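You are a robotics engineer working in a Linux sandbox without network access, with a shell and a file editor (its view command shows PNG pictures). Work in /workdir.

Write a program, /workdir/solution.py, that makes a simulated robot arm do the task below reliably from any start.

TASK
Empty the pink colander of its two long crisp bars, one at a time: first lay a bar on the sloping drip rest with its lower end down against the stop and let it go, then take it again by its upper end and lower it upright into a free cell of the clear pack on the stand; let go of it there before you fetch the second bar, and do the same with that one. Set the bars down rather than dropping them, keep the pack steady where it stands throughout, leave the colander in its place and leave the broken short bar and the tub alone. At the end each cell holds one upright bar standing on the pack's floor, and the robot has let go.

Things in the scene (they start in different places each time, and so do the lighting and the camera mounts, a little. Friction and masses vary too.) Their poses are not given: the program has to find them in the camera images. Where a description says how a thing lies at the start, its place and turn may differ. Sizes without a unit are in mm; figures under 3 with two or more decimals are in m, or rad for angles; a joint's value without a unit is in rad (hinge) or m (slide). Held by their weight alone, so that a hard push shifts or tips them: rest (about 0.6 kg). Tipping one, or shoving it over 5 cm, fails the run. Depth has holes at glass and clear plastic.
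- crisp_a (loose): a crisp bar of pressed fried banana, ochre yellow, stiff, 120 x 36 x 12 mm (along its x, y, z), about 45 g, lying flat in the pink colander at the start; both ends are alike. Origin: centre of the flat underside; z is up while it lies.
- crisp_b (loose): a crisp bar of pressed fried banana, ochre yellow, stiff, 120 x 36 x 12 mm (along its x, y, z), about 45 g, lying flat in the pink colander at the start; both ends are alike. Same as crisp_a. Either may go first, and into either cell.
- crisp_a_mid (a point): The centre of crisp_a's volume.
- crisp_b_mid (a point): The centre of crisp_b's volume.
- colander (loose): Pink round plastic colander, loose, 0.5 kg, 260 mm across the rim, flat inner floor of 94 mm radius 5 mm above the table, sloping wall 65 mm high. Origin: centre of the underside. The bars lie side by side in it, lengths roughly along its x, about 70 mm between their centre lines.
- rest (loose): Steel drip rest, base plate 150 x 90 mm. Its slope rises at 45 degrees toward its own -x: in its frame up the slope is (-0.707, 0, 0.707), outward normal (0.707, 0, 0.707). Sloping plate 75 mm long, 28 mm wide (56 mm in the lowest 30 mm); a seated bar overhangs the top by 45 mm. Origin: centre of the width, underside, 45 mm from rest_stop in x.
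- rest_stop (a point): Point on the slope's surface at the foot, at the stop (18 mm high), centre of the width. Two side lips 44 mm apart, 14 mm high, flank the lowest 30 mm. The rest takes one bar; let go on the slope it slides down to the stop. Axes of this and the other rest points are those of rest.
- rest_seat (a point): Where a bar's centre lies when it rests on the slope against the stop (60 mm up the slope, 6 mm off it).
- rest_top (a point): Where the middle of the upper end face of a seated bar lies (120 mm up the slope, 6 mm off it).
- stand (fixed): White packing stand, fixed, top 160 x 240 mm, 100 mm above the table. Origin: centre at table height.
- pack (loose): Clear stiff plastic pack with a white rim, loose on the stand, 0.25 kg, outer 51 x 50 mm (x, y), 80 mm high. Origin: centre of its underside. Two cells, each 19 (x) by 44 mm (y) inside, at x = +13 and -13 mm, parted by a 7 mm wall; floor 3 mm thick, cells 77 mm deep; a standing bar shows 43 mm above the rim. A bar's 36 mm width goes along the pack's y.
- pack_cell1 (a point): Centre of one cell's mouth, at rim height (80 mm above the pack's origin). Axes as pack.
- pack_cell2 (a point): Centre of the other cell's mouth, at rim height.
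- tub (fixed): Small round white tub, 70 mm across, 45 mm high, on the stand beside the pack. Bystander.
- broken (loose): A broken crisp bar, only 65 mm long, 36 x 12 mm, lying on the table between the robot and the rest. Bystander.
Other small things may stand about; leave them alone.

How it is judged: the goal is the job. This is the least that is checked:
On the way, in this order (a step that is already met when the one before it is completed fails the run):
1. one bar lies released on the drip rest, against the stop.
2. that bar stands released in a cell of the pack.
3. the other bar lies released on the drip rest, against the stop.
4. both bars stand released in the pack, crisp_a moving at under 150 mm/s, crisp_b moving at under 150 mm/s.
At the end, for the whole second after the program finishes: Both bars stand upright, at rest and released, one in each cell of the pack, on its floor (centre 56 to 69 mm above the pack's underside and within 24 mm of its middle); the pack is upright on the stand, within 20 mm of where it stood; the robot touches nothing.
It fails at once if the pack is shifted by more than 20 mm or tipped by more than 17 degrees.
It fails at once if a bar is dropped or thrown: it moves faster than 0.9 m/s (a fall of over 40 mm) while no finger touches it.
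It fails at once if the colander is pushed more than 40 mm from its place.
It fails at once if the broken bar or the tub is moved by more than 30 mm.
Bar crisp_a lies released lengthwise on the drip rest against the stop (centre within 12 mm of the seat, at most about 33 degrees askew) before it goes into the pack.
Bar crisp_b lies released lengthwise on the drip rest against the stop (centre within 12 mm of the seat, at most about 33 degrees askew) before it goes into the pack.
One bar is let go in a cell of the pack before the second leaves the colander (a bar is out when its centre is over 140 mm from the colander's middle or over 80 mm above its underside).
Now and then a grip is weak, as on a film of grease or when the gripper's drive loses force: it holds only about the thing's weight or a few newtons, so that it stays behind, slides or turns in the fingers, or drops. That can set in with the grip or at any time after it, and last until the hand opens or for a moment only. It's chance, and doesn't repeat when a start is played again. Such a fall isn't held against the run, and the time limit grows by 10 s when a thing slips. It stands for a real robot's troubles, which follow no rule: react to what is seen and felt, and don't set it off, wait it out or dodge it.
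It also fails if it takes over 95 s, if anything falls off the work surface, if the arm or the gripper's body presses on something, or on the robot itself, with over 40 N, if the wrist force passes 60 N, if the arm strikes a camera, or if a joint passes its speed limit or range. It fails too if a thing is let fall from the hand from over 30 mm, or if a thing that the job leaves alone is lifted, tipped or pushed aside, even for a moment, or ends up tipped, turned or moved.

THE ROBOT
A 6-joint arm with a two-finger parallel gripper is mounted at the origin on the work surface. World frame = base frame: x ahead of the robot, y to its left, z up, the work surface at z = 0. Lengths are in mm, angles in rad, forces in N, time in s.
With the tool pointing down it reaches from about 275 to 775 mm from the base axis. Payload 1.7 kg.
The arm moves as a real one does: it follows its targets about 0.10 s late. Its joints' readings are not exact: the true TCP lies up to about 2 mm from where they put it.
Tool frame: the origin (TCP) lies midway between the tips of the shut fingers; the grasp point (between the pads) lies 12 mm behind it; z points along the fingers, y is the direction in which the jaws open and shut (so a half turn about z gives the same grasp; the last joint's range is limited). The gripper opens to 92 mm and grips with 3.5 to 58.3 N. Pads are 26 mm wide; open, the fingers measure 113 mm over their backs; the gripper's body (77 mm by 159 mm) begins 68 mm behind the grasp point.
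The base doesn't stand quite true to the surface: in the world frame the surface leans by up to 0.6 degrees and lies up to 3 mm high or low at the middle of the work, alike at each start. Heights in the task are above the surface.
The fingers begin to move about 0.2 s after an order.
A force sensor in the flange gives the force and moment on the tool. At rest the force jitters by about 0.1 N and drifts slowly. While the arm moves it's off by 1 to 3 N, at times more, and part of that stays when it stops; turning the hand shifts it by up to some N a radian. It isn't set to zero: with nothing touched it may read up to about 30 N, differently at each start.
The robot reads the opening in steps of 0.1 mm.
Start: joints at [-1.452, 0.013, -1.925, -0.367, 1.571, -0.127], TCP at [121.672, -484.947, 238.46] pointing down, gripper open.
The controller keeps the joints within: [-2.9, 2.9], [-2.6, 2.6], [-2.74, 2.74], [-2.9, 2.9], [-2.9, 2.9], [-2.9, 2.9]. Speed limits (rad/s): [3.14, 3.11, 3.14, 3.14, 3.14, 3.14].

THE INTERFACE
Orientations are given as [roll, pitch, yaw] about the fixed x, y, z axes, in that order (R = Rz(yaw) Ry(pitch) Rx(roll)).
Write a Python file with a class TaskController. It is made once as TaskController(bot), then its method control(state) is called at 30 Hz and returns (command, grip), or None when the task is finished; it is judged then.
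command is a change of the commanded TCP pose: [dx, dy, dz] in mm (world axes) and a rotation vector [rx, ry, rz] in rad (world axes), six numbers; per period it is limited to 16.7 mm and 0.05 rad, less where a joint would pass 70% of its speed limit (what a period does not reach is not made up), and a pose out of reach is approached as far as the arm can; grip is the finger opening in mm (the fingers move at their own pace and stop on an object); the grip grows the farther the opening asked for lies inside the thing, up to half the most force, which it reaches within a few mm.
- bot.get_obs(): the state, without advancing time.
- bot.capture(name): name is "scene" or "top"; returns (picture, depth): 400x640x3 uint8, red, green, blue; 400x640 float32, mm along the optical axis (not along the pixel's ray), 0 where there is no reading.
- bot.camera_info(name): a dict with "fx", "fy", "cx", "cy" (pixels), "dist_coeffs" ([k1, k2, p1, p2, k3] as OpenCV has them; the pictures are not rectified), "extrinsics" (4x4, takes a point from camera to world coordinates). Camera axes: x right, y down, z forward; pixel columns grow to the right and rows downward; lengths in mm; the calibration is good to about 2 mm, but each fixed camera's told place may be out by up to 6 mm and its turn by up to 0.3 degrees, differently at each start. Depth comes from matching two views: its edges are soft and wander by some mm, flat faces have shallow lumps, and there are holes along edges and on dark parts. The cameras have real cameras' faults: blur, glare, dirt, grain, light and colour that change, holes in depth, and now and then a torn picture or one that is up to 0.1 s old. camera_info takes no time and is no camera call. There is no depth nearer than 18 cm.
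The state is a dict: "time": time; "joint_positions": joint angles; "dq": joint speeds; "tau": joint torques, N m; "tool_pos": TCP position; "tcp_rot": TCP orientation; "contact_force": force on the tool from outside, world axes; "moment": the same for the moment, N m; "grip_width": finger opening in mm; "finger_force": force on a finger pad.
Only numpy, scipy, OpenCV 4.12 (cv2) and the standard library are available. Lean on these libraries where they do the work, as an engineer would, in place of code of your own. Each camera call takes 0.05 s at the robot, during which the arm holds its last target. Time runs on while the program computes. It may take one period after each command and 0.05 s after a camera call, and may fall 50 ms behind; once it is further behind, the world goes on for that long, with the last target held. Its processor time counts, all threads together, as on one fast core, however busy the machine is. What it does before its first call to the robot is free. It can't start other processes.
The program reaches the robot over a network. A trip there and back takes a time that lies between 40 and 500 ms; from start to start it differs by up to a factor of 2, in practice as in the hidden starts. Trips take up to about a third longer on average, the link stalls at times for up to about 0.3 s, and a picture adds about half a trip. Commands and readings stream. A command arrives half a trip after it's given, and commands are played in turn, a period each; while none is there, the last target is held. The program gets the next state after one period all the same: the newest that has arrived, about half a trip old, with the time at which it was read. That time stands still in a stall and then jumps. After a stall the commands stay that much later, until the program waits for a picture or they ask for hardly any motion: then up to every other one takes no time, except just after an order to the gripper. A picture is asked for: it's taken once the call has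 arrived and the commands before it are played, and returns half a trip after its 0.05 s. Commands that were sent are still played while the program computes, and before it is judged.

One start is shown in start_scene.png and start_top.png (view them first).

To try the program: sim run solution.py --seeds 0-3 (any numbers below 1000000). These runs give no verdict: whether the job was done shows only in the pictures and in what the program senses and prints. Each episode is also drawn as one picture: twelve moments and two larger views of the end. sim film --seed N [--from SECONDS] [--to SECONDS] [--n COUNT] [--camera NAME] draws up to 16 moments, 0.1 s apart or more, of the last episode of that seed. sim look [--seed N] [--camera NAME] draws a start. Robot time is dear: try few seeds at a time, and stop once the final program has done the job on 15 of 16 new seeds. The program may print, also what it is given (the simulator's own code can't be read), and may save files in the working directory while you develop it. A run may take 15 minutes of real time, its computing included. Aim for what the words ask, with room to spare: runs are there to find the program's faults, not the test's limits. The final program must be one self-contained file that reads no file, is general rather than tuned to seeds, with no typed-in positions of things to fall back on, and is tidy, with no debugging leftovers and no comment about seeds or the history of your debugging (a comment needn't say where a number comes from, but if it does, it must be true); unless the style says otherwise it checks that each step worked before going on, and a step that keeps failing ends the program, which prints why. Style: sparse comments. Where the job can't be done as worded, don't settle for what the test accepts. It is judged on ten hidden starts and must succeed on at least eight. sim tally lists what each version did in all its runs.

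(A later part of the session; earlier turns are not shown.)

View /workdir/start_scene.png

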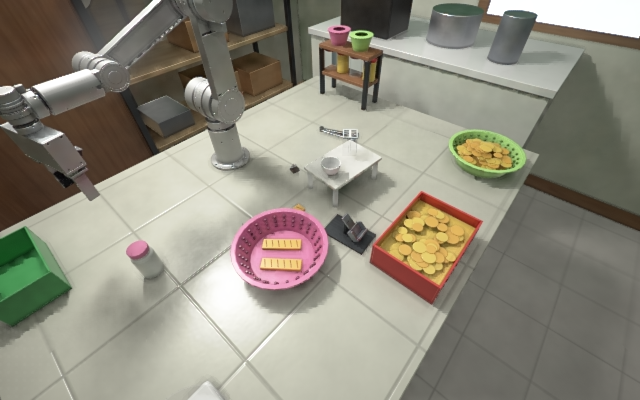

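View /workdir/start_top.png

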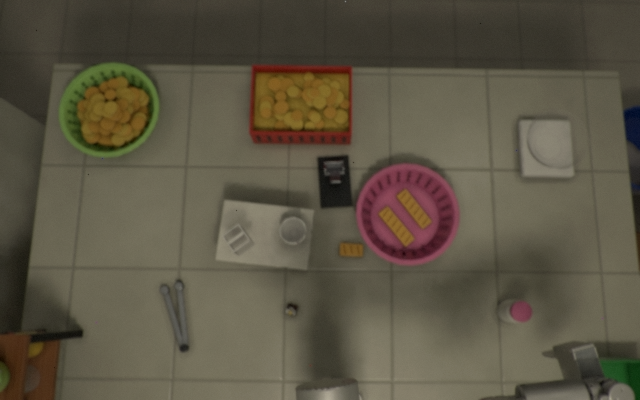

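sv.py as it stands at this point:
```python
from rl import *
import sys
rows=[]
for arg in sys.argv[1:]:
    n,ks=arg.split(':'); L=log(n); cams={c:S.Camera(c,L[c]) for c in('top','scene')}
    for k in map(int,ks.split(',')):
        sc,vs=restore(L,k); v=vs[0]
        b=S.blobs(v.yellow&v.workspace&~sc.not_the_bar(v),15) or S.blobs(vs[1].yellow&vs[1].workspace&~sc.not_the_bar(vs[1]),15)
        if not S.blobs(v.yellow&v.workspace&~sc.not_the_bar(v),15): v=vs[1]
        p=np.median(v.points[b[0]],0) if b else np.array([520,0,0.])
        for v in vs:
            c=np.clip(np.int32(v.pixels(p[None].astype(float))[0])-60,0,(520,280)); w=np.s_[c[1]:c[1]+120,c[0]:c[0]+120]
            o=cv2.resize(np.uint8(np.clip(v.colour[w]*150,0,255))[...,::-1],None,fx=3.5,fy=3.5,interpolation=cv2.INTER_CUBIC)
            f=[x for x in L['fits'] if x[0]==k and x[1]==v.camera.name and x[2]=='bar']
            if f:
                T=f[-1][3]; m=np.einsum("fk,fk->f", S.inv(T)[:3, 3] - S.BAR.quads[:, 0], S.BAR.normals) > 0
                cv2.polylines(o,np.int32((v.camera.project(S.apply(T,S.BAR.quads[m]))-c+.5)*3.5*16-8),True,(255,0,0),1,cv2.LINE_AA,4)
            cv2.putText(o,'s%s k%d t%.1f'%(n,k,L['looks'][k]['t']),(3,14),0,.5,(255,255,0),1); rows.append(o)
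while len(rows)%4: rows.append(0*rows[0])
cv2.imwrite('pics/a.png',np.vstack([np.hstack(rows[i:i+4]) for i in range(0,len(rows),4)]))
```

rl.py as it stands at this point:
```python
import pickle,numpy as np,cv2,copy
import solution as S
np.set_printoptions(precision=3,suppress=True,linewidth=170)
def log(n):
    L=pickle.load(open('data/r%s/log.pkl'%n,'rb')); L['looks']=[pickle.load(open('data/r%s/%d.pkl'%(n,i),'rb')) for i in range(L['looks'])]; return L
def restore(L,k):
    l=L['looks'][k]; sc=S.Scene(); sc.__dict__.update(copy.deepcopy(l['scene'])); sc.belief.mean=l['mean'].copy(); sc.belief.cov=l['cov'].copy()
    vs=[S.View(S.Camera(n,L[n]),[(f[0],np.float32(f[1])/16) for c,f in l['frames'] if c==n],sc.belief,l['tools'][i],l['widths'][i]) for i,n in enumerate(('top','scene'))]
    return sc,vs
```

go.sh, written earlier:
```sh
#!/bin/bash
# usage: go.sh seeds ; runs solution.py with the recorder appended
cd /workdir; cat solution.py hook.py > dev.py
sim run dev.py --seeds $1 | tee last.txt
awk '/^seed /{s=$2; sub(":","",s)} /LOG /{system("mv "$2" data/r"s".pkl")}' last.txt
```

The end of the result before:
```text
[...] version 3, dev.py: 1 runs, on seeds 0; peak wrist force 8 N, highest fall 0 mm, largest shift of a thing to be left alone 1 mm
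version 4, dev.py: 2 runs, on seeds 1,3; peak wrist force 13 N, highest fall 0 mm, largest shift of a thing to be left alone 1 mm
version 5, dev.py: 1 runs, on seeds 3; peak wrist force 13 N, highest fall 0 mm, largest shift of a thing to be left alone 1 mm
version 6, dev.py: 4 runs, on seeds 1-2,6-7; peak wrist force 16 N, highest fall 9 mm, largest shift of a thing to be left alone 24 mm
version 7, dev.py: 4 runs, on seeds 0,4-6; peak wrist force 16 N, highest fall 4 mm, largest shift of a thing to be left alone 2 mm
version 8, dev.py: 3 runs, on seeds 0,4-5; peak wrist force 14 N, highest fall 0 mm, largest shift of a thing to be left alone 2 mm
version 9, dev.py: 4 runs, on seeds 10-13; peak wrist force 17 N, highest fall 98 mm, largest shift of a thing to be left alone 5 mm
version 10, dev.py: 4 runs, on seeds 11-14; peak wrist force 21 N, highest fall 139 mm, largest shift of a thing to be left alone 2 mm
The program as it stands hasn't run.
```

```bash
cd /workdir && python3 sv.py 11:13,6; python3 show.py 11 e | awk '$1>58 && $1<71'
```

View /workdir/pics/a.png

```text
58.68 look 11
58.68   fit bar top match 0.93 seen 0.78 d [-0.035  0.594  0.138 -0.    -0.046  0.004]
58.68   fit bar scene match 0.92 seen 0.79 d [-0.787  0.246  2.334  0.006 -0.012 -0.002]
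58.68   chi 3.3 bar [-0.633  0.108  0.11   0.    -0.024  0.   ] arm [-0.842 -1.12   0.445] pack [ 342.239 -304.298   -1.686]
58.68 == insert
58.68 glide [341.52, -316.07, 317.64, -1.69, 0.0, -0.02] 2
61.79 look 12
61.79   fit bar top None
61.79   fit bar scene match 0.70 seen 0.56 d [ 9.782 -5.456  1.094  0.035  0.019 -0.004]
61.79   chi 37.0 bar [-0.633  0.108  0.11   0.    -0.024  0.   ] arm [-0.842 -1.12   0.445] pack [ 342.239 -304.298   -1.686]
61.79   fit bar top None
61.79   fit bar scene match 0.72 seen 0.69 d [ 9.47  -4.813 -0.025  0.04   0.027 -0.006]
61.79   chi 5.0 bar [11.96  -0.03   0.776  0.     0.027 -0.001] arm [-0.678 -1.151  0.282] pack [ 342.101 -304.256   -1.686]
61.79 glide [340.75, -319.33, 352.46, -1.69, -0.0, 0.0] 1
62.46 == search
62.89 glide [340.81, -319.1, 380.0, -1.69, -0.0, 0.0] 1
63.94 look 13
63.94   fit bar top match 0.97 seen 1.00 d [ 5.909 -0.136  2.105  0.    -0.013 -0.002]
63.94   fit bar scene match 0.93 seen 0.69 d [ 3.896  2.231  0.322 -0.007  0.003 -0.018]
63.94   chi 3.7 bar [ 4.997  0.337  0.17  -0.    -0.    -0.004] arm [-0.704 -1.185  0.318] pack [ 342.057 -304.333   -1.686]
63.94 == pick
63.94 glide [491.6, 342.89, 25.89, 0.94, -0.0, -0.2] 3
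68.01 feel from t=67.26 15.0 None
68.44 feel from t=68.01 5.0 None
68.97 glide [491.59, 342.88, 110.0, 0.94, -0.0, -0.2] 2
70.01 == lay
70.01 glide [556.5, -125.57, 157.29, -0.35, 0.0, -0.5] 3
```

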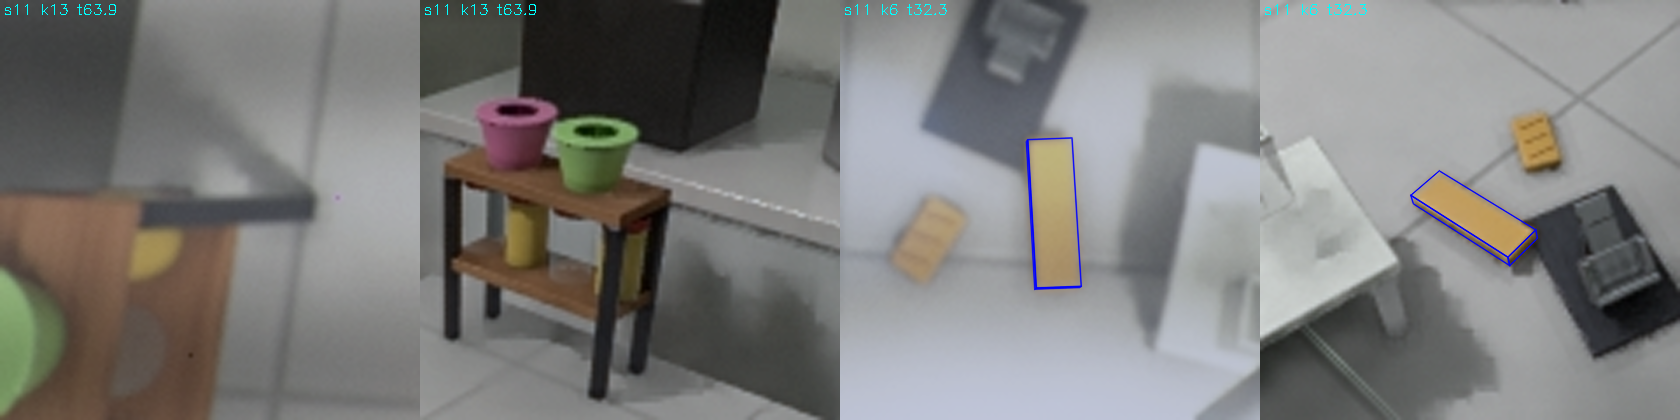

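```bash
cd /workdir && ./go.sh 20-23
```

```text
seed 20: ran (63.66 s, 1.84 s of it while the program computed)
  peaks (forces smoothed over 0.04 s; joint_speed as a share of its limit): {'wrist_N': 12.07, 'joint_speed': 0.65}
  printed:
    The bar met the rim at 24.3 s.
    The bar met the rim at 26.8 s.
    Setback at 58.3 s: the bar doesn't stand in its cell
    Both bars stand in the pack at 62.1 s.
    LOG data/run_215647_274445
seed 21: ran (55.28 s, 1.76 s of it while the program computed)
  peaks (forces smoothed over 0.04 s; joint_speed as a share of its limit): {'wrist_N': 13.26, 'joint_speed': 0.65}
  printed:
    Both bars stand in the pack at 53.8 s.
    LOG data/run_215640_273953
seed 22: ran (55.13 s, 1.86 s of it while the program computed)
  peaks (forces smoothed over 0.04 s; joint_speed as a share of its limit): {'wrist_N': 9.72, 'joint_speed': 0.66}
  printed:
    Both bars stand in the pack at 53.7 s.
    LOG data/run_215641_246648
seed 23: ran (57.93 s, 1.64 s of it while the program computed)
  peaks (forces smoothed over 0.04 s; joint_speed as a share of its limit): {'wrist_N': 13.45, 'joint_speed': 0.65}
  printed:
    Both bars stand in the pack at 56.5 s.
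    LOG data/run_215641_264801
seed 20 drawn, picture: /workdir/pics/film_36_20.png
seed 21 drawn, picture: /workdir/pics/film_36_21.png
seed 22 drawn, picture: /workdir/pics/film_36_22.png
seed 23 drawn, picture: /workdir/pics/film_36_23.png
4 run
```

```bash
cd /workdir && python3 show.py 20 e; cat show.py
```

View /workdir/pics/film_36_20.png

```text
0.80 look 0
0.80   fit plate top match 0.92 seen 0.63 d [-1.879 -2.186 -0.062 -0.002  0.002  0.073]
0.80   chi 0.0 True bar [0. 0. 0. 0. 0. 0.] arm [ 0. -0.  0.] pack [0. 0. 0.]
0.80   fit plate scene match 0.88 seen 0.59 d [ 1.681 -2.254 -0.058 -0.008  0.009  0.003]
0.80   chi 0.3 True bar [0. 0. 0. 0. 0. 0.] arm [-0. -0.  0.] pack [0. 0. 0.]
0.80   fit bar top match 0.97 seen 1.00 d [-0.082 -0.598  2.177 -0.001  0.022  0.002]
0.80   fit bar scene match 0.89 seen 1.00 d [ 3.886 -6.238  5.365 -0.02  -0.013 -0.003]
0.80   chi 3.7 True bar [ 0.857 -2.534 -0.09   0.    -0.     0.002] arm [-0. -0.  0.] pack [-0.  0. -0.]
0.80   fit bar top match 0.96 seen 1.00 d [-1.352 -1.006  2.388 -0.001  0.02  -0.002]
0.80   fit bar scene match 0.91 seen 1.00 d [ 1.949 -4.76   5.501 -0.008 -0.018 -0.013]
0.80   chi 3.7 True bar [-0.277 -1.757 -0.091 -0.    -0.    -0.003] arm [-0. -0.  0.] pack [-0. -0. -0.]
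0.80   fit rim top match 0.50 seen 1.00 d [-2.186  0.106 -0.041 -0.001  0.007  0.027]
0.80   chi 0.1 True bar [ 0.22  -1.85  -0.091 -0.    -0.    -0.003] arm [-0. -0.  0.] pack [386.673 281.07    2.208]
0.80   fit rim scene match 0.54 seen 1.00 d [ 0.159  0.668  0.118 -0.001 -0.007  0.015]
0.80   chi 0.1 True bar [ 0.242 -1.75  -0.094 -0.    -0.    -0.003] arm [-0. -0.  0.] pack [386.533 281.041   2.209]
0.80   fit walls top None
0.80   fit walls scene match 0.80 seen 0.30 d [ 0.06  -0.397 -0.     0.    -0.     0.005]
0.80   chi 0.1 True bar [ 0.221 -1.818 -0.092 -0.    -0.    -0.003] arm [ 0. -0.  0.] pack [386.63  281.081   2.21 ]
0.80   fit bar top match 0.97 seen 1.00 d [-0.267  0.463  2.132 -0.001  0.022  0.002]
0.80   fit bar scene match 0.89 seen 1.00 d [ 2.291 -3.029  5.756 -0.02  -0.012 -0.008]
0.80   chi 2.5 True bar [ 0.377  0.05   0.024  0.    -0.     0.001] arm [ 0. -0.  0.] pack [386.614 281.053   2.21 ]
0.80 == pick
0.80 glide [471.88, -373.85, 28.56, -1.25, 0.0, -0.2] 3
4.53 feel from t=3.66 15.0 None
5.59 feel from t=4.53 14.0 10.37 [ 472.12  -374.287    3.187]
5.59   chi 0.4 True bar [ 0.707  0.25   0.022  0.    -0.     0.001] arm [-0.001 -0.001  0.515] pack [386.705 281.44    2.21 ]
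5.59 glide [471.93, -373.84, 5.09, -1.25, 0.0, -0.2] 1
6.38 glide [471.87, -373.85, 110.0, -1.25, 0.0, -0.2] 2
7.42 == lay
7.42 glide [633.81, -92.14, 157.15, 0.07, 0.0, -0.5] 3
10.13 look 1
10.13   fit bar top match 0.89 seen 0.44 d [-4.232  3.291  0.491 -0.012 -0.019  0.002]
10.13   fit bar scene match 0.81 seen 0.52 d [-5.798  0.98   1.146 -0.019  0.031  0.012]
10.13   chi 1.3 True bar [-3.226  0.044 -0.489 -0.     0.012  0.002] arm [-0.098 -0.323  0.539] pack [387.303 283.951   2.211]
10.13 glide [621.21, -90.24, 111.1, 0.07, 0.0, 0.6] 1
12.09 look 2
12.09   fit bar top match 0.83 seen 0.29 d [-0.211  2.345 -1.039 -0.002  0.005  0.003]
12.09   fit bar scene match 0.87 seen 0.33 d [ 1.919 -0.601  3.033 -0.001 -0.047 -0.008]
12.09   chi 4.2 True bar [-1.968  0.05  -0.949 -0.    -0.001 -0.001] arm [-0.202 -0.376  0.451] pack [388.255 284.612   2.211]
12.09 glide [610.41, -90.37, 80.05, 0.07, 0.0, 0.58] 2
13.62 feel from t=12.86 10.4 2.84 [610.662 -90.759  77.125]
14.05 glide [622.67, -89.51, 90.4, 0.07, 0.0, 0.58] 1
14.49 == take
14.49 glide [603.54, -91.01, 125.53, 0.07, 0.0, -0.79] 2
16.72 look 3
16.72   fit bar top match 0.97 seen 0.27 d [ 0.003 -0.633 -2.439  0.013 -0.03   0.03 ]
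16.72   fit bar scene match 0.96 seen 0.46 d [ 2.562 -1.042 -1.358 -0.255  0.034  0.002]
16.72   chi 4.0 True bar [ 1.729 -0.984 -0.275 -0.001  0.001 -0.012] arm [-0.345 -0.448  0.451] pack [387.682 284.488   2.211]
16.72 glide [599.5, -90.55, 87.67, 0.08, 0.01, -0.79] 1
18.02 glide [609.92, -90.21, 140.73, 0.08, 0.01, -0.79] 2
19.43 look 4
19.43   fit bar top match 0.94 seen 0.72 d [ 0.897  1.484 -0.381 -0.006 -0.037  0.019]
19.43   fit bar scene match 0.88 seen 0.66 d [-1.664 -0.892  0.983 -0.02   0.002 -0.002]
19.43   chi 4.1 True bar [-1.4    0.093 -1.107 -0.    -0.014  0.001] arm [-0.353 -0.665  0.662] pack [387.645 284.785   2.212]
19.43 == insert
19.43 glide [394.25, 275.69, 317.29, -0.93, 0.0, -0.01] 2
22.80 look 5
22.80   fit bar top None
22.80   fit bar scene match 0.97 seen 0.67 d [-1.092 -0.668 -0.539  0.     0.003  0.004]
22.80   chi 0.1 True bar [-1.66   0.082 -0.92  -0.    -0.015  0.001] arm [-0.243 -0.619  0.731] pack [387.367 284.654   2.211]
22.80 glide [394.01, 275.48, 269.87, -0.93, 0.0, -0.01] 2
24.30 feel from t=23.58 12.0 5.03 [394.065 275.361 264.835]
24.30 glide [393.9, 275.4, 316.87, -0.93, 0.0, -0.01] 1
25.45 look 6
25.45   fit bar top None
25.45   fit bar scene match 0.98 seen 0.67 d [-0.64  -0.603 -0.239  0.    -0.003  0.002]
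25.45   chi 0.2 True bar [-1.796  0.077 -0.828 -0.    -0.016  0.002] arm [-0.142 -0.54   0.799] pack [387.239 284.594   2.211]
25.45 glide [393.8, 275.29, 269.62, -0.93, 0.0, -0.02] 2
26.75 feel from t=26.25 12.0 4.80 [393.868 275.167 264.823]
26.75 glide [391.71, 278.09, 269.62, -0.93, 0.0, -0.02] 2
28.08 feel from t=27.32 12.0 None
28.08 glide [391.89, 278.22, 192.12, -0.93, 0.0, -0.02] 1
29.88 feel from t=29.08 10.5 3.84 [392.127 278.044 188.281]
30.35 glide [391.89, 278.23, 265.0, -0.93, 0.0, -0.02] 1
31.61 look 7
31.61   fit bar top match 0.96 seen 1.00 d [ 1.841  2.751  1.128 -0.002  0.022 -0.001]
31.61   fit bar scene match 0.90 seen 1.00 d [ 4.407 -0.099  5.906 -0.009 -0.017 -0.012]
31.61   chi 2.8 True bar [ 2.302  2.451 -0.004 -0.    -0.    -0.003] arm [-0.158 -0.569  0.794] pack [385.11  287.381   2.211]
31.61 == pick
31.61 glide [541.48, -346.79, 24.4, -1.2, 0.0, -0.2] 3
35.50 feel from t=34.57 15.0 None
35.99 feel from t=35.50 5.0 None
36.50 glide [541.46, -346.81, 110.0, -1.2, 0.0, -0.2] 2
37.52 == lay
37.52 glide [634.58, -89.04, 157.16, 0.07, 0.0, -0.5] 3
40.19 look 8
40.19   fit bar top match 0.89 seen 0.48 d [-0.524 -0.022  0.644 -0.011  0.008  0.   ]
40.19   fit bar scene match 0.80 seen 0.51 d [-3.462 -3.031  1.766 -0.018  0.027  0.015]
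40.19   chi 1.8 True bar [-0.559 -0.026 -0.982 -0.     0.009  0.001] arm [-0.351 -0.391  0.995] pack [385.1   287.333   2.212]
40.19 glide [619.39, -89.78, 112.13, 0.07, 0.0, 0.59] 1
42.12 look 9
42.12   fit bar top match 0.81 seen 0.24 d [ 0.028  1.246 -0.972 -0.002  0.     0.003]
42.12   fit bar scene match 0.90 seen 0.29 d [ 1.662 -1.454  1.786  0.001 -0.051 -0.007]
42.12   chi 3.2 True bar [-0.385 -0.011 -1.563 -0.    -0.003  0.001] arm [-0.342 -0.473  0.754] pack [385.123 287.362   2.212]
42.12 glide [608.25, -90.44, 80.18, 0.07, 0.0, 0.58] 2
43.83 feel from t=42.90 10.4 3.72 [608.383 -90.912  76.39 ]
44.23 glide [620.36, -89.57, 89.66, 0.07, 0.0, 0.58] 1
44.66 == take
44.66 glide [602.95, -90.88, 125.01, 0.07, 0.0, -0.79] 2
46.85 look 10
46.85   fit bar top match 0.98 seen 0.25 d [ 0.18  -0.25  -0.972  0.001 -0.021  0.022]
46.85   fit bar scene match 0.97 seen 0.45 d [ 1.262  0.046 -0.815 -0.235  0.023 -0.007]
46.85   chi 3.3 True bar [ 1.054 -0.332  0.071 -0.001  0.002 -0.012] arm [-0.393 -0.502  0.761] pack [385.068 287.326   2.211]
46.85   fit walls top None
46.85   fit walls scene match 0.72 seen 0.29 d [ 0.241 -0.326  0.003  0.    -0.     0.   ]
46.85   chi 0.0 True bar [ 1.052 -0.332  0.07  -0.001  0.002 -0.012] arm [-0.396 -0.504  0.764] pack [385.179 287.398   2.213]
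46.85 glide [598.1, -91.17, 87.37, 0.08, 0.01, -0.79] 1
48.19 glide [608.51, -90.8, 140.44, 0.08, 0.01, -0.79] 2
49.59 look 11
49.59   fit bar top match 0.95 seen 0.73 d [ 1.116  1.747  0.38  -0.003 -0.049  0.016]
49.59   fit bar scene match 0.88 seen 0.66 d [-2.092 -0.682  1.306 -0.02   0.001 -0.002]
49.59   chi 5.2 True bar [-1.621  0.116 -0.749 -0.    -0.02   0.001] arm [-0.44  -0.944  1.132] pack [385.123 287.467   2.213]
49.59 == insert
49.59 glide [376.4, 299.36, 316.51, -0.93, 0.0, -0.02] 2
53.07 look 12
53.07   fit bar top None
53.07   fit bar scene match 0.97 seen 0.61 d [-0.969 -0.385 -0.411 -0.001  0.012  0.002]
53.07   chi 0.1 True bar [-1.738  0.104 -0.681 -0.    -0.021  0.001] arm [-0.316 -0.906  1.185] pack [385.093 287.425   2.213]
53.07 glide [376.36, 299.33, 269.3, -0.93, 0.0, -0.02] 2
54.63 feel from t=53.86 12.0 None
54.63 glide [376.52, 299.46, 191.8, -0.93, 0.0, -0.02] 1
56.27 feel from t=55.63 10.5 3.96 [376.746 299.496 187.843]
56.63 glide [376.53, 299.47, 265.0, -0.93, 0.0, -0.02] 1
57.75 look 13
58.26 look 14
58.26 == search
58.26 glide [376.53, 299.47, 295.0, -0.93, 0.0, -0.02] 1
59.17 look 15
59.17   fit bar top match 0.26 seen 0.51 d [ 5.251 -0.277 -6.935 -0.01  -0.156  0.044]
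59.17   fit bar scene match 0.00 seen 0.68 d [ 0.786  0.916  9.24  -0.068  0.017 -0.001]
59.17 glide [82.99, 411.72, 285.0, 1.37, -0.0, 0.0] 1
62.12 look 16
62.12   fit plate top match 0.90 seen 0.63 d [-4.116  0.34   0.003 -0.     0.    -0.   ]
62.12   chi 0.0 True bar [0. 0. 0. 0. 0. 0.] arm [-0.316 -0.908  1.189] pack [385.092 287.424   2.213]
62.12   fit plate scene match 0.89 seen 0.58 d [ 1.307 -0.422 -0.016 -0.008  0.008  0.004]
62.12   chi 1.0 True bar [0. 0. 0. 0. 0. 0.] arm [-0.322 -0.938  1.254] pack [385.068 287.39    2.211]
62.12   fit walls top None
62.12   fit walls scene match 0.67 seen 0.30 d [-0.089 -0.06  -0.     0.    -0.    -0.006]
62.12   chi 0.0 True bar [0. 0. 0. 0. 0. 0.] arm [-0.321 -0.938  1.254] pack [385.04  287.37    2.211]
import sys,pickle,numpy as np,cv2
import solution as S
np.set_printoptions(precision=2,suppress=True,linewidth=170)
from rl import log
L=log(sys.argv[1]); mode=sys.argv[2] if len(sys.argv)>2 else 'e'
if 'e' in mode: print('\n'.join(e.split(' sd ')[0] for e in L['events']))
if 'p' in mode:
    cams={n:S.Camera(n,L[n]) for n in('top','scene')}; tiles=[]
    for k,cn,n,T,hid,sc,ok in L['fits']:
        if not L['looks'][k]['frames']: continue
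        if n!='bar' and 'a' not in mode: continue
        if k==0 and 'a' not in mode: continue
        im=[f for c,f in L['looks'][k]['frames'] if c==cn][0][0].astype(np.float32); im=np.clip(im*150/np.median(im[100:300,200:450]),0,255)
        shape={'bar':S.BAR,'rim':S.RIM,'plate':S.PLATE,'walls':S.PACK}[n]
        f=np.einsum("fk,fk->f", S.inv(T)[:3, 3] - shape.quads[:, 0], shape.normals) > 0
        q=cams[cn].project(S.apply(T,shape.quads[f])); c=np.int32(q.reshape(-1,2).mean(0))-48; c=np.clip(c,0,(544,304))
        w=np.s_[c[1]:c[1]+96,c[0]:c[0]+96]; o=cv2.resize(np.uint8(im[w])[...,::-1],None,fx=3,fy=3,interpolation=cv2.INTER_CUBIC)
        h=cv2.resize(np.unpackbits(hid).reshape(400,640)[w],None,fx=3,fy=3,interpolation=0)
        cv2.drawContours(o,cv2.findContours(h,cv2.RETR_LIST,cv2.CHAIN_APPROX_SIMPLE)[0],-1,(0,0,255),1)
        cv2.polylines(o,np.int32((q-c+.5)*3*16-8),True,(255,0,0) if ok else (0,255,0),1,cv2.LINE_AA,4)
        cv2.putText(o,'%d %s %.1f'%(k,cn,L['looks'][k]['t']),(3,14),0,.5,(255,255,0),1); tiles.append(o)
    tiles=tiles[int(sys.argv[3]):][:18] if len(sys.argv)==4 else tiles
    while len(tiles)%6: tiles.append(0*tiles[0])
    cv2.imwrite('pics/fit.png',np.vstack([np.hstack(tiles[i:i+6]) for i in range(0,len(tiles),6)]))
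if 's' in mode:
    a,b=float(sys.argv[3]),float(sys.argv[4]); f0=None
    for st,c,g,T in L['states']:
        if a<=st['time']<=b:
            if f0 is None: f0=st['contact_force']
            print('%.2f'%st['time'],st['tool_pos'],T[:3,3]-st['tool_pos'],st['contact_force']-f0,'w %.1f g %.0f ff %.1f dq %.3f'%(st['grip_width'],g,st['finger_force'],abs(st['dq']).max()))
if 'q' in mode:
    Q=np.array([s[0]['joint_positions'] for s in L['states']]); D=np.array([s[0]['dq'] for s in L['states']]); print(Q.min(0),Q.max(0),abs(D).max(0))
```

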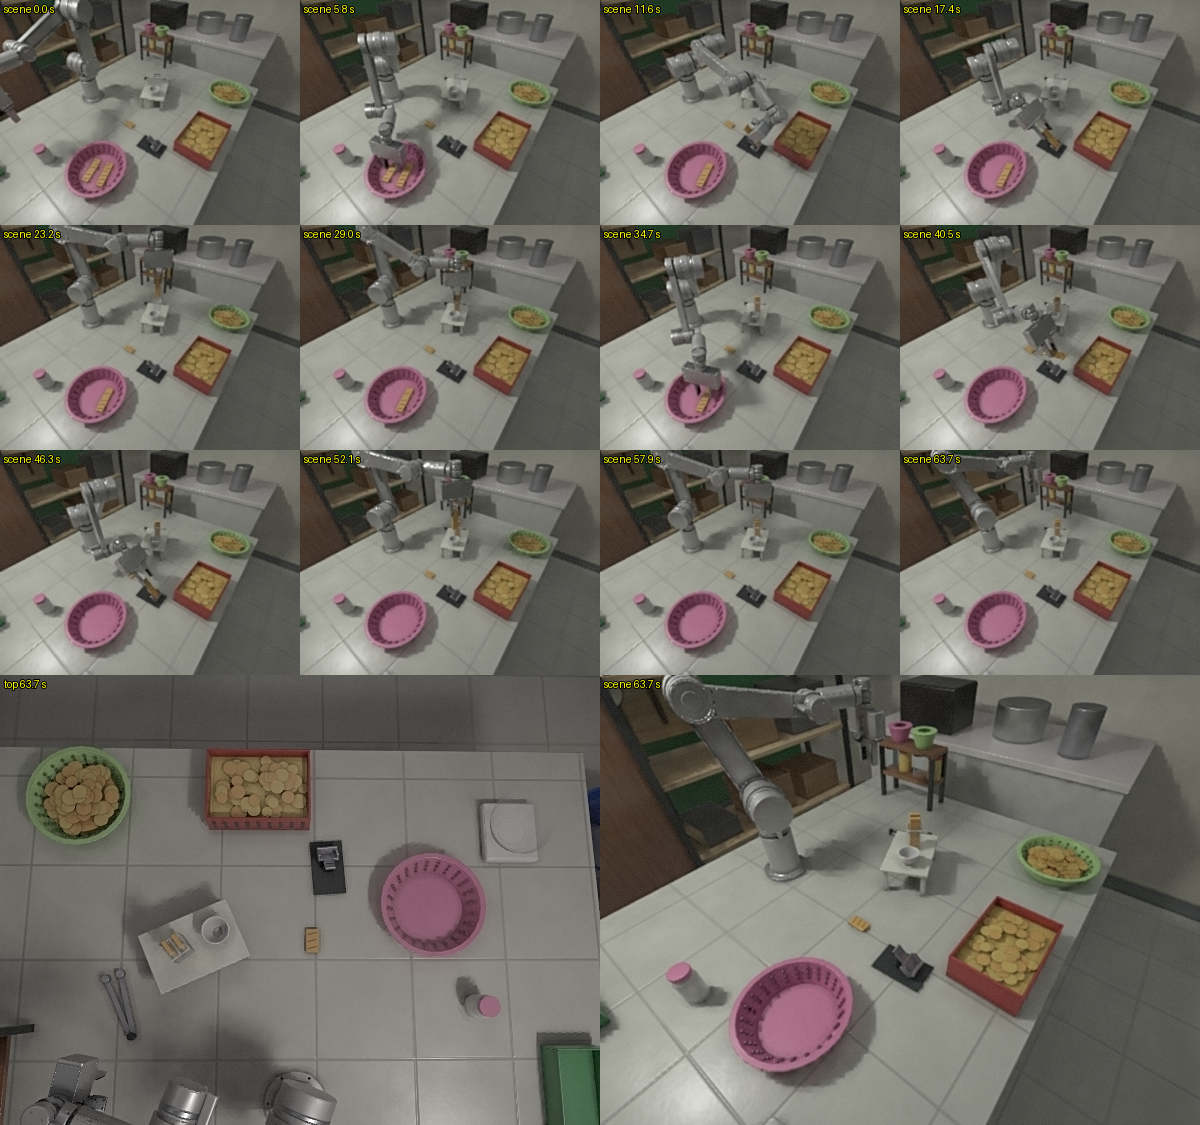

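```bash
cd /workdir && python3 - <<'EOF'
from rl import *
L=log(20)
for n in ('plate','walls'):
  for c in('top','scene'):
    f=[x for x in L['fits'] if x[1]==c and x[2]==n and x[6]]
    for x in f[1:]: print(n,c,x[0],S.twist(S.inv(f[0][3])@x[3]))
for k in (0,1,3,5,7,10,12,16):
    m=L['looks'][k]['mean']; print(k,m[:3],m[6:9],m[12:15],m[15:18],m[18:21])
for c in('top','scene'): print(L[c]['extrinsics'][:3,3])
EOF
python3 show.py 20 s 12.8 14.2; python3 show.py 20 s 17.3 18.6; for s in 21 22 23; do python3 show.py $s e | grep -E "feel|rim"; done
```

```bash
cd /workdir && cat > ends.py <<'EOF'
import sys,cv2,glob,numpy as np,os
t=[]
for s in sys.argv[1:]:
    f=max(glob.glob('pics/film_*_%s.png'%s),key=os.path.getmtime); im=cv2.imread(f)[675:]
    cv2.putText(im,'seed '+s,(100,30),0,.9,(0,0,255),2); t.append(im)
cv2.imwrite('pics/ends.png',np.vstack(t))
EOF
python3 ends.py 21 22 23
```

View /workdir/pics/ends.png

```text
plate top 16 [-3.33   0.255 -0.396  0.002 -0.     0.001]
plate scene 16 [-3.656  0.294 -0.376  0.    -0.001 -0.003]
walls scene 10 [ 3.976 -0.127 -0.095  0.    -0.    -0.002]
walls scene 16 [ 3.566 -0.089 -0.12   0.    -0.    -0.009]
0 [0. 0. 0.] [0. 0. 0.] [0. 0. 0.] [0. 0. 0.] [0. 0. 0.]
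1 [0.327 1.038 6.593] [ 1.13  -0.439  0.556] [-3.049  0.001 -0.002] [-0.001 -0.001  0.515] [624.21  -92.68    0.072]
3 [-1.718 -0.032  6.455] [ 3.676 -1.12   1.228] [-2.747  0.002 -0.002] [-0.202 -0.376  0.451] [625.84  -89.53    0.072]
5 [-1.995  0.258  6.493] [ 3.496 -1.076  1.585] [-2.911  0.002 -0.002] [-0.353 -0.665  0.662] [625.259 -89.406   0.072]
7 [-1.977  0.573  6.537] [ 3.458 -1.423  1.8  ] [-2.989  0.002 -0.002] [-0.142 -0.54   0.799] [624.986 -89.458   0.073]
10 [-1.931  0.606  6.463] [ 3.568 -1.301  1.574] [-2.951  0.002 -0.002] [-0.342 -0.473  0.754] [625.063 -89.508   0.073]
12 [-1.872  0.715  6.475] [ 3.614 -1.192  1.615] [-2.996  0.002 -0.002] [-0.44  -0.944  1.132] [625.008 -89.473   0.073]
16 [-1.889  0.747  6.498] [ 3.656 -1.278  1.649] [-3.017  0.002 -0.002] [-0.316 -0.906  1.185] [625.008 -89.48    0.073]
[ 274.446   21.411 1420.946]
[ 932.499 -501.59   759.991]
12.82 [611.198 -88.447  82.291] [-0.783 -1.926 -2.243] [0. 0. 0.] w 35.7 g 26 ff 29.1 dq 0.312
12.86 [610.23  -88.257  81.262] [ 0.134 -2.119 -1.51 ] [-0.657 -0.191 -0.21 ] w 35.7 g 26 ff 29.1 dq 0.222
12.89 [609.65  -88.141  80.631] [ 0.664 -2.238 -1.174] [ 0.059 -0.253  0.247] w 35.7 g 26 ff 29.1 dq 0.126
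12.93 [609.509 -88.111  80.395] [ 0.755 -2.271 -1.234] [-0.554  0.018  0.228] w 35.7 g 26 ff 29.1 dq 0.049
12.96 [609.739 -88.156  80.461] [ 0.475 -2.229 -1.596] [-0.294  0.268  0.23 ] w 35.7 g 26 ff 29.1 dq 0.031
12.98 [609.959 -88.205  80.497] [ 0.205 -2.183 -1.928] [-0.616 -0.365  0.207] w 35.7 g 26 ff 29.1 dq 0.030
13.03 [610.283 -88.286  80.558] [-0.169 -2.105 -2.284] [-0.427  0.794  0.286] w 35.7 g 26 ff 29.1 dq 0.028
13.06 [610.539 -88.491  80.591] [-0.475 -1.903 -2.613] [-0.467  0.809  0.752] w 35.7 g 26 ff 29.1 dq 0.030
13.08 [610.744 -88.708  80.644] [-0.73  -1.689 -2.962] [-1.156  0.768  0.795] w 35.7 g 26 ff 29.1 dq 0.031
13.12 [610.996 -89.036  80.685] [-1.032 -1.364 -3.298] [-1.819  0.942  0.704] w 35.7 g 26 ff 29.1 dq 0.033
13.16 [611.175 -89.447  80.593] [-1.261 -0.957 -3.502] [-1.104  0.669  0.229] w 35.7 g 26 ff 29.1 dq 0.033
13.19 [611.157 -89.728  80.366] [-1.293 -0.679 -3.572] [-0.665  0.406  0.376] w 35.7 g 26 ff 29.1 dq 0.031
13.22 [611.016 -89.949  80.031] [-1.202 -0.46  -3.532] [-0.595  0.329  0.214] w 35.7 g 26 ff 29.1 dq 0.035
13.26 [610.817 -90.13   79.634] [-1.054 -0.283 -3.431] [-0.351  0.579  1.093] w 35.7 g 26 ff 29.1 dq 0.039
13.28 [610.671 -90.235  79.342] [-0.958 -0.181 -3.435] [-0.451  0.547  0.661] w 35.7 g 26 ff 29.1 dq 0.037
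13.32 [610.457 -90.382  78.872] [-0.794 -0.037 -3.26 ] [-1.174  0.942  0.61 ] w 35.7 g 26 ff 29.1 dq 0.032
13.36 [610.328 -90.477  78.528] [-0.715  0.055 -3.212] [-1.225  1.257  0.424] w 35.7 g 26 ff 29.1 dq 0.031
13.39 [610.239 -90.559  78.223] [-0.677  0.134 -3.203] [-0.51   0.61   0.232] w 35.7 g 26 ff 29.1 dq 0.029
13.43 [610.216 -90.591  77.962] [-0.704  0.163 -3.238] [0.306 0.656 2.111] w 35.7 g 26 ff 29.1 dq 0.036
13.46 [610.315 -90.628  77.767] [-0.852  0.197 -3.339] [0.339 0.859 2.449] w 35.7 g 26 ff 29.1 dq 0.037
13.47 [610.349 -90.642  77.727] [-0.937  0.208 -3.594] [0.245 0.823 2.414] w 35.7 g 26 ff 29.1 dq 0.039
13.47 [610.349 -90.642  77.727] [-0.946  0.207 -3.646] [0.245 0.823 2.414] w 35.7 g 26 ff 29.1 dq 0.039
13.47 [610.349 -90.642  77.727] [-0.946  0.207 -3.646] [0.245 0.823 2.414] w 35.7 g 26 ff 29.1 dq 0.039
13.59 [610.662 -90.759  77.125] [-0.656  0.361  0.513] [0.627 1.482 4.581] w 35.7 g 26 ff 29.1 dq 0.023
13.62 [610.695 -90.762  77.053] [-0.689  0.364  0.585] [0.814 1.187 4.932] w 35.7 g 58 ff 29.1 dq 0.012
13.65 [610.68  -90.773  76.973] [-0.673  0.375  0.665] [0.832 1.062 4.567] w 35.7 g 58 ff 29.1 dq 0.008
13.68 [610.592 -90.781  76.861] [-0.585  0.383  0.777] [0.953 1.051 4.352] w 35.7 g 58 ff 29.1 dq 0.013
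13.72 [610.5   -90.791  76.67 ] [-0.494  0.393  0.967] [1.597 0.723 4.603] w 35.7 g 58 ff 29.1 dq 0.022
13.76 [610.368 -90.799  76.478] [-0.362  0.401  1.16 ] [0.931 0.664 2.709] w 35.7 g 58 ff 29.1 dq 0.003
13.79 [610.176 -90.761  76.555] [-0.17   0.363  1.083] [1.576 0.252 1.773] w 35.7 g 58 ff 29.1 dq 0.070
13.82 [609.742 -90.675  76.827] [0.264 0.277 0.811] [0.623 0.762 1.675] w 35.7 g 58 ff 29.1 dq 0.092
13.86 [609.481 -90.627  77.191] [0.525 0.229 0.447] [-0.044  1.083  0.891] w 35.7 g 58 ff 29.1 dq 0.062
13.89 [609.423 -90.613  77.499] [0.583 0.215 0.139] [-0.263  0.477  0.14 ] w 35.7 g 58 ff 29.1 dq 0.033
13.93 [609.461 -90.618  77.716] [ 0.546  0.22  -0.078] [-0.596  0.049  0.078] w 35.7 g 58 ff 29.1 dq 0.017
13.96 [609.533 -90.616  77.854] [ 0.473  0.218 -0.216] [-0.787  0.289  0.931] w 37.6 g 58 ff 0.0 dq 0.011
13.99 [609.624 -90.626  77.972] [ 0.382  0.228 -0.334] [-0.771 -0.068  0.591] w 43.0 g 58 ff 0.0 dq 0.012
14.03 [609.687 -90.637  78.005] [ 0.32   0.239 -0.367] [-0.933  0.27   0.633] w 49.9 g 58 ff 0.0 dq 0.010
14.05 [609.706 -90.642  77.989] [ 0.345  0.247 -0.307] [-0.66   0.163  0.39 ] w 53.2 g 58 ff 0.0 dq 0.010
14.08 [609.723 -90.646  77.944] [0.609 0.271 0.023] [-0.733  0.279  0.359] w 55.6 g 58 ff 0.0 dq 0.008
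14.12 [609.743 -90.649  77.89 ] [1.262 0.321 0.753] [-0.926  0.321  0.09 ] w 57.0 g 58 ff 0.0 dq 0.008
14.16 [609.765 -90.651  77.871] [2.366 0.403 1.908] [-0.835  0.387  0.436] w 57.4 g 58 ff 0.0 dq 0.006
14.18 [609.784 -90.655  77.864] [3.899 0.516 3.48 ] [-0.553  0.221  0.234] w 57.7 g 58 ff 0.0 dq 0.005
17.32 [601.175 -91.174 100.369] [ -1.675   0.62  -12.697] [0. 0. 0.] w 58.0 g 58 ff 0.0 dq 0.375
17.35 [600.711 -91.132  96.566] [-1.211  0.577 -8.9  ] [-0.209 -0.62   0.369] w 58.0 g 58 ff 0.0 dq 0.329
17.39 [600.194 -91.075  92.545] [-0.694  0.52  -4.879] [-0.094  0.277 -0.16 ] w 58.0 g 58 ff 0.0 dq 0.249
17.43 [599.855 -91.023  90.128] [-0.355  0.468 -2.462] [ 0.111 -0.374 -0.316] w 58.0 g 58 ff 0.0 dq 0.173
17.46 [599.61  -90.97   88.542] [-0.11   0.415 -0.876] [-0.056  0.203 -0.238] w 58.0 g 58 ff 0.0 dq 0.099
17.49 [599.478 -90.917  87.797] [ 0.022  0.363 -0.131] [-0.234  0.139 -0.427] w 58.0 g 26 ff 0.0 dq 0.036
17.52 [599.458 -90.89   87.75 ] [ 0.042  0.335 -0.085] [-0.813  0.301 -0.419] w 58.0 g 26 ff 0.0 dq 0.016
17.54 [599.478 -90.878  87.857] [ 0.023  0.324 -0.191] [-0.564  0.688  0.566] w 58.0 g 26 ff 0.0 dq 0.018
17.59 [599.483 -90.867  87.974] [ 0.017  0.312 -0.309] [-0.347  0.912 -0.018] w 58.0 g 26 ff 0.0 dq 0.004
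17.62 [599.488 -90.863  87.994] [ 0.013  0.309 -0.328] [-0.155  0.607  0.376] w 58.0 g 26 ff 0.0 dq 0.005
17.66 [599.487 -90.858  87.992] [ 0.013  0.304 -0.326] [-0.302  0.825  0.469] w 58.0 g 26 ff 0.0 dq 0.005
17.68 [599.485 -90.862  87.993] [ 0.015  0.307 -0.327] [0.099 0.423 0.152] w 58.0 g 26 ff 0.0 dq 0.002
17.73 [599.488 -90.859  87.993] [ 0.013  0.305 -0.327] [-0.611  0.679  0.319] w 58.0 g 26 ff 0.0 dq 0.002
17.75 [599.485 -90.857  87.99 ] [ 0.015  0.303 -0.325] [-0.305  0.565  0.249] w 58.0 g 26 ff 0.0 dq 0.001
17.79 [599.487 -90.858  87.992] [ 0.013  0.304 -0.326] [-0.236  0.414  0.197] w 54.9 g 26 ff 0.0 dq 0.002
17.82 [599.485 -90.858  87.988] [ 0.015  0.304 -0.322] [-0.388  0.417  0.031] w 48.9 g 26 ff 0.0 dq 0.002
17.86 [599.487 -90.855  87.993] [ 0.013  0.3   -0.327] [-0.241  0.645  0.448] w 41.5 g 26 ff 0.0 dq 0.002
17.89 [599.489 -90.851  88.001] [ 0.011  0.297 -0.335] [-0.102  0.458  0.181] w 35.9 g 26 ff 29.2 dq 0.005
17.92 [599.489 -90.84   87.993] [ 0.011  0.286 -0.327] [-0.489  0.492  0.277] w 35.9 g 26 ff 29.1 dq 0.002
17.96 [599.488 -90.841  87.995] [ 0.012  0.287 -0.329] [-0.468  0.558  0.539] w 35.9 g 26 ff 29.1 dq 0.003
17.99 [599.489 -90.842  87.998] [ 0.011  0.288 -0.332] [-0.509  0.523  0.062] w 35.9 g 26 ff 29.1 dq 0.001
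18.02 [599.486 -90.838  87.993] [ 0.014  0.284 -0.308] [-0.496  0.388  0.299] w 35.9 g 26 ff 29.1 dq 0.001
18.06 [599.488 -90.841  87.999] [ 0.012  0.286 -0.193] [-0.464  0.547  0.519] w 35.9 g 26 ff 29.1 dq 0.001
18.09 [599.49  -90.839  88.   ] [0.009 0.281 0.109] [-0.58   0.669  0.396] w 35.9 g 26 ff 29.1 dq 0.002
18.12 [599.489 -90.842  88.003] [0.008 0.278 0.636] [-0.346  0.45   0.251] w 35.9 g 26 ff 29.1 dq 0.002
18.16 [599.49  -90.837  87.996] [0.005 0.265 1.419] [-0.276  0.43   0.188] w 35.9 g 26 ff 29.1 dq 0.001
18.19 [599.488 -90.842  87.997] [0.004 0.261 2.429] [-0.345  0.408  0.238] w 35.9 g 26 ff 29.1 dq 0.001
18.23 [599.491 -90.842  88.001] [-0.002  0.249  3.632] [-0.158  0.418  0.326] w 35.9 g 26 ff 29.1 dq 0.001
18.26 [599.5   -90.847  88.046] [-0.015  0.241  4.92 ] [-0.499  0.59  -0.58 ] w 35.9 g 26 ff 29.1 dq 0.009
18.29 [599.607 -90.888  88.446] [-0.118  0.268  5.91 ] [ 0.145  0.011 -0.899] w 35.9 g 26 ff 29.1 dq 0.032
18.32 [599.821 -90.972  89.355] [-0.256  0.343  6.604] [-0.285  0.321 -1.107] w 35.9 g 26 ff 29.1 dq 0.065
18.36 [599.995 -91.041  90.489] [-0.203  0.411  7.511] [-0.484  1.137 -0.893] w 35.9 g 26 ff 29.1 dq 0.098
18.39 [600.057 -91.07   91.584] [0.165 0.45  9.045] [-0.747 -0.392 -1.44 ] w 35.9 g 26 ff 29.1 dq 0.128
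18.41 [600.053 -91.064  92.161] [ 0.825  0.466 11.753] [-0.393 -0.285 -1.567] w 35.9 g 26 ff 29.1 dq 0.141
18.46 [599.962 -91.026  94.141] [ 1.795  0.462 13.706] [-0.114 -0.026 -0.658] w 35.9 g 26 ff 29.1 dq 0.169
18.49 [599.914 -91.007  95.695] [ 2.915  0.488 16.646] [-0.008 -0.219 -0.449] w 35.9 g 26 ff 29.1 dq 0.186
18.52 [599.927 -91.015  96.984] [ 4.111  0.547 20.246] [-0.412  0.129 -0.49 ] w 35.9 g 26 ff 29.1 dq 0.206
18.56 [600.112 -91.086  99.473] [ 5.186  0.673 22.797] [-0.416  0.964 -0.724] w 35.9 g 26 ff 29.1 dq 0.261
18.59 [600.457 -91.22  101.96 ] [ 6.054  0.86  25.155] [-0.412  0.803 -1.413] w 35.9 g 26 ff 29.1 dq 0.314
0.94   fit rim top match 0.40 seen 1.00 d [-0.687 -0.498 -0.009  0.001 -0.    -0.005]
0.94   fit rim scene match 0.49 seen 1.00 d [ 2.281  0.199  0.537 -0.005  0.001 -0.006]
5.82 feel from t=5.08 15.0 None
6.85 feel from t=5.82 14.0 10.19 [506.709 351.591   5.487]
15.02 feel from t=14.31 10.4 3.10 [476.729 -57.524  77.383]
25.05 feel from t=24.28 12.0 None
26.62 feel from t=26.05 10.5 3.25 [ 481.147 -298.207  186.846]
31.58 feel from t=30.86 15.0 None
32.06 feel from t=31.58 5.0 None
40.13 feel from t=38.99 10.4 6.88 [475.949 -58.218  72.606]
50.16 feel from t=49.38 12.0 None
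52.09 feel from t=51.16 10.5 3.61 [ 484.143 -272.946  184.562]
0.88   fit rim top match 0.47 seen 1.00 d [-0.242  2.812  0.242  0.     0.003 -0.045]
0.88   fit rim scene match 0.67 seen 1.00 d [ 2.571 -0.504  0.275 -0.001  0.     0.007]
4.63 feel from t=3.88 15.0 None
5.90 feel from t=4.63 14.0 9.09 [ 541.18  -327.291    3.498]
13.28 feel from t=13.22 10.4 -0.74 [590.735   8.089  84.732]
24.25 feel from t=23.34 12.0 None
25.78 feel from t=25.25 10.5 2.33 [504.588 368.615 191.714]
31.69 feel from t=30.89 15.0 None
32.12 feel from t=31.69 5.0 None
39.33 feel from t=39.23 10.4 -0.72 [589.713   9.227  82.501]
50.29 feel from t=49.53 12.0 None
51.93 feel from t=51.29 10.5 1.53 [526.155 380.537 191.449]
1.05   fit rim top match 0.65 seen 1.00 d [-0.767 -1.384  0.008 -0.006 -0.002 -0.034]
1.05   fit rim scene match 0.67 seen 1.00 d [0.024 1.899 0.191 0.002 0.003 0.01 ]
5.81 feel from t=5.00 15.0 None
6.80 feel from t=5.81 14.0 9.20 [482.371 351.2     5.383]
15.43 feel from t=14.76 10.4 1.69 [468.812 -10.462  80.798]
26.34 feel from t=25.45 12.0 None
28.08 feel from t=27.35 10.5 4.35 [ 632.134 -197.571  188.161]
32.95 feel from t=32.16 15.0 None
33.44 feel from t=32.95 5.0 None
42.01 feel from t=40.82 10.4 5.77 [469.494 -10.512  74.627]
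52.98 feel from t=52.18 12.0 None
54.77 feel from t=53.97 10.5 5.02 [ 615.15  -179.406  186.088]
```

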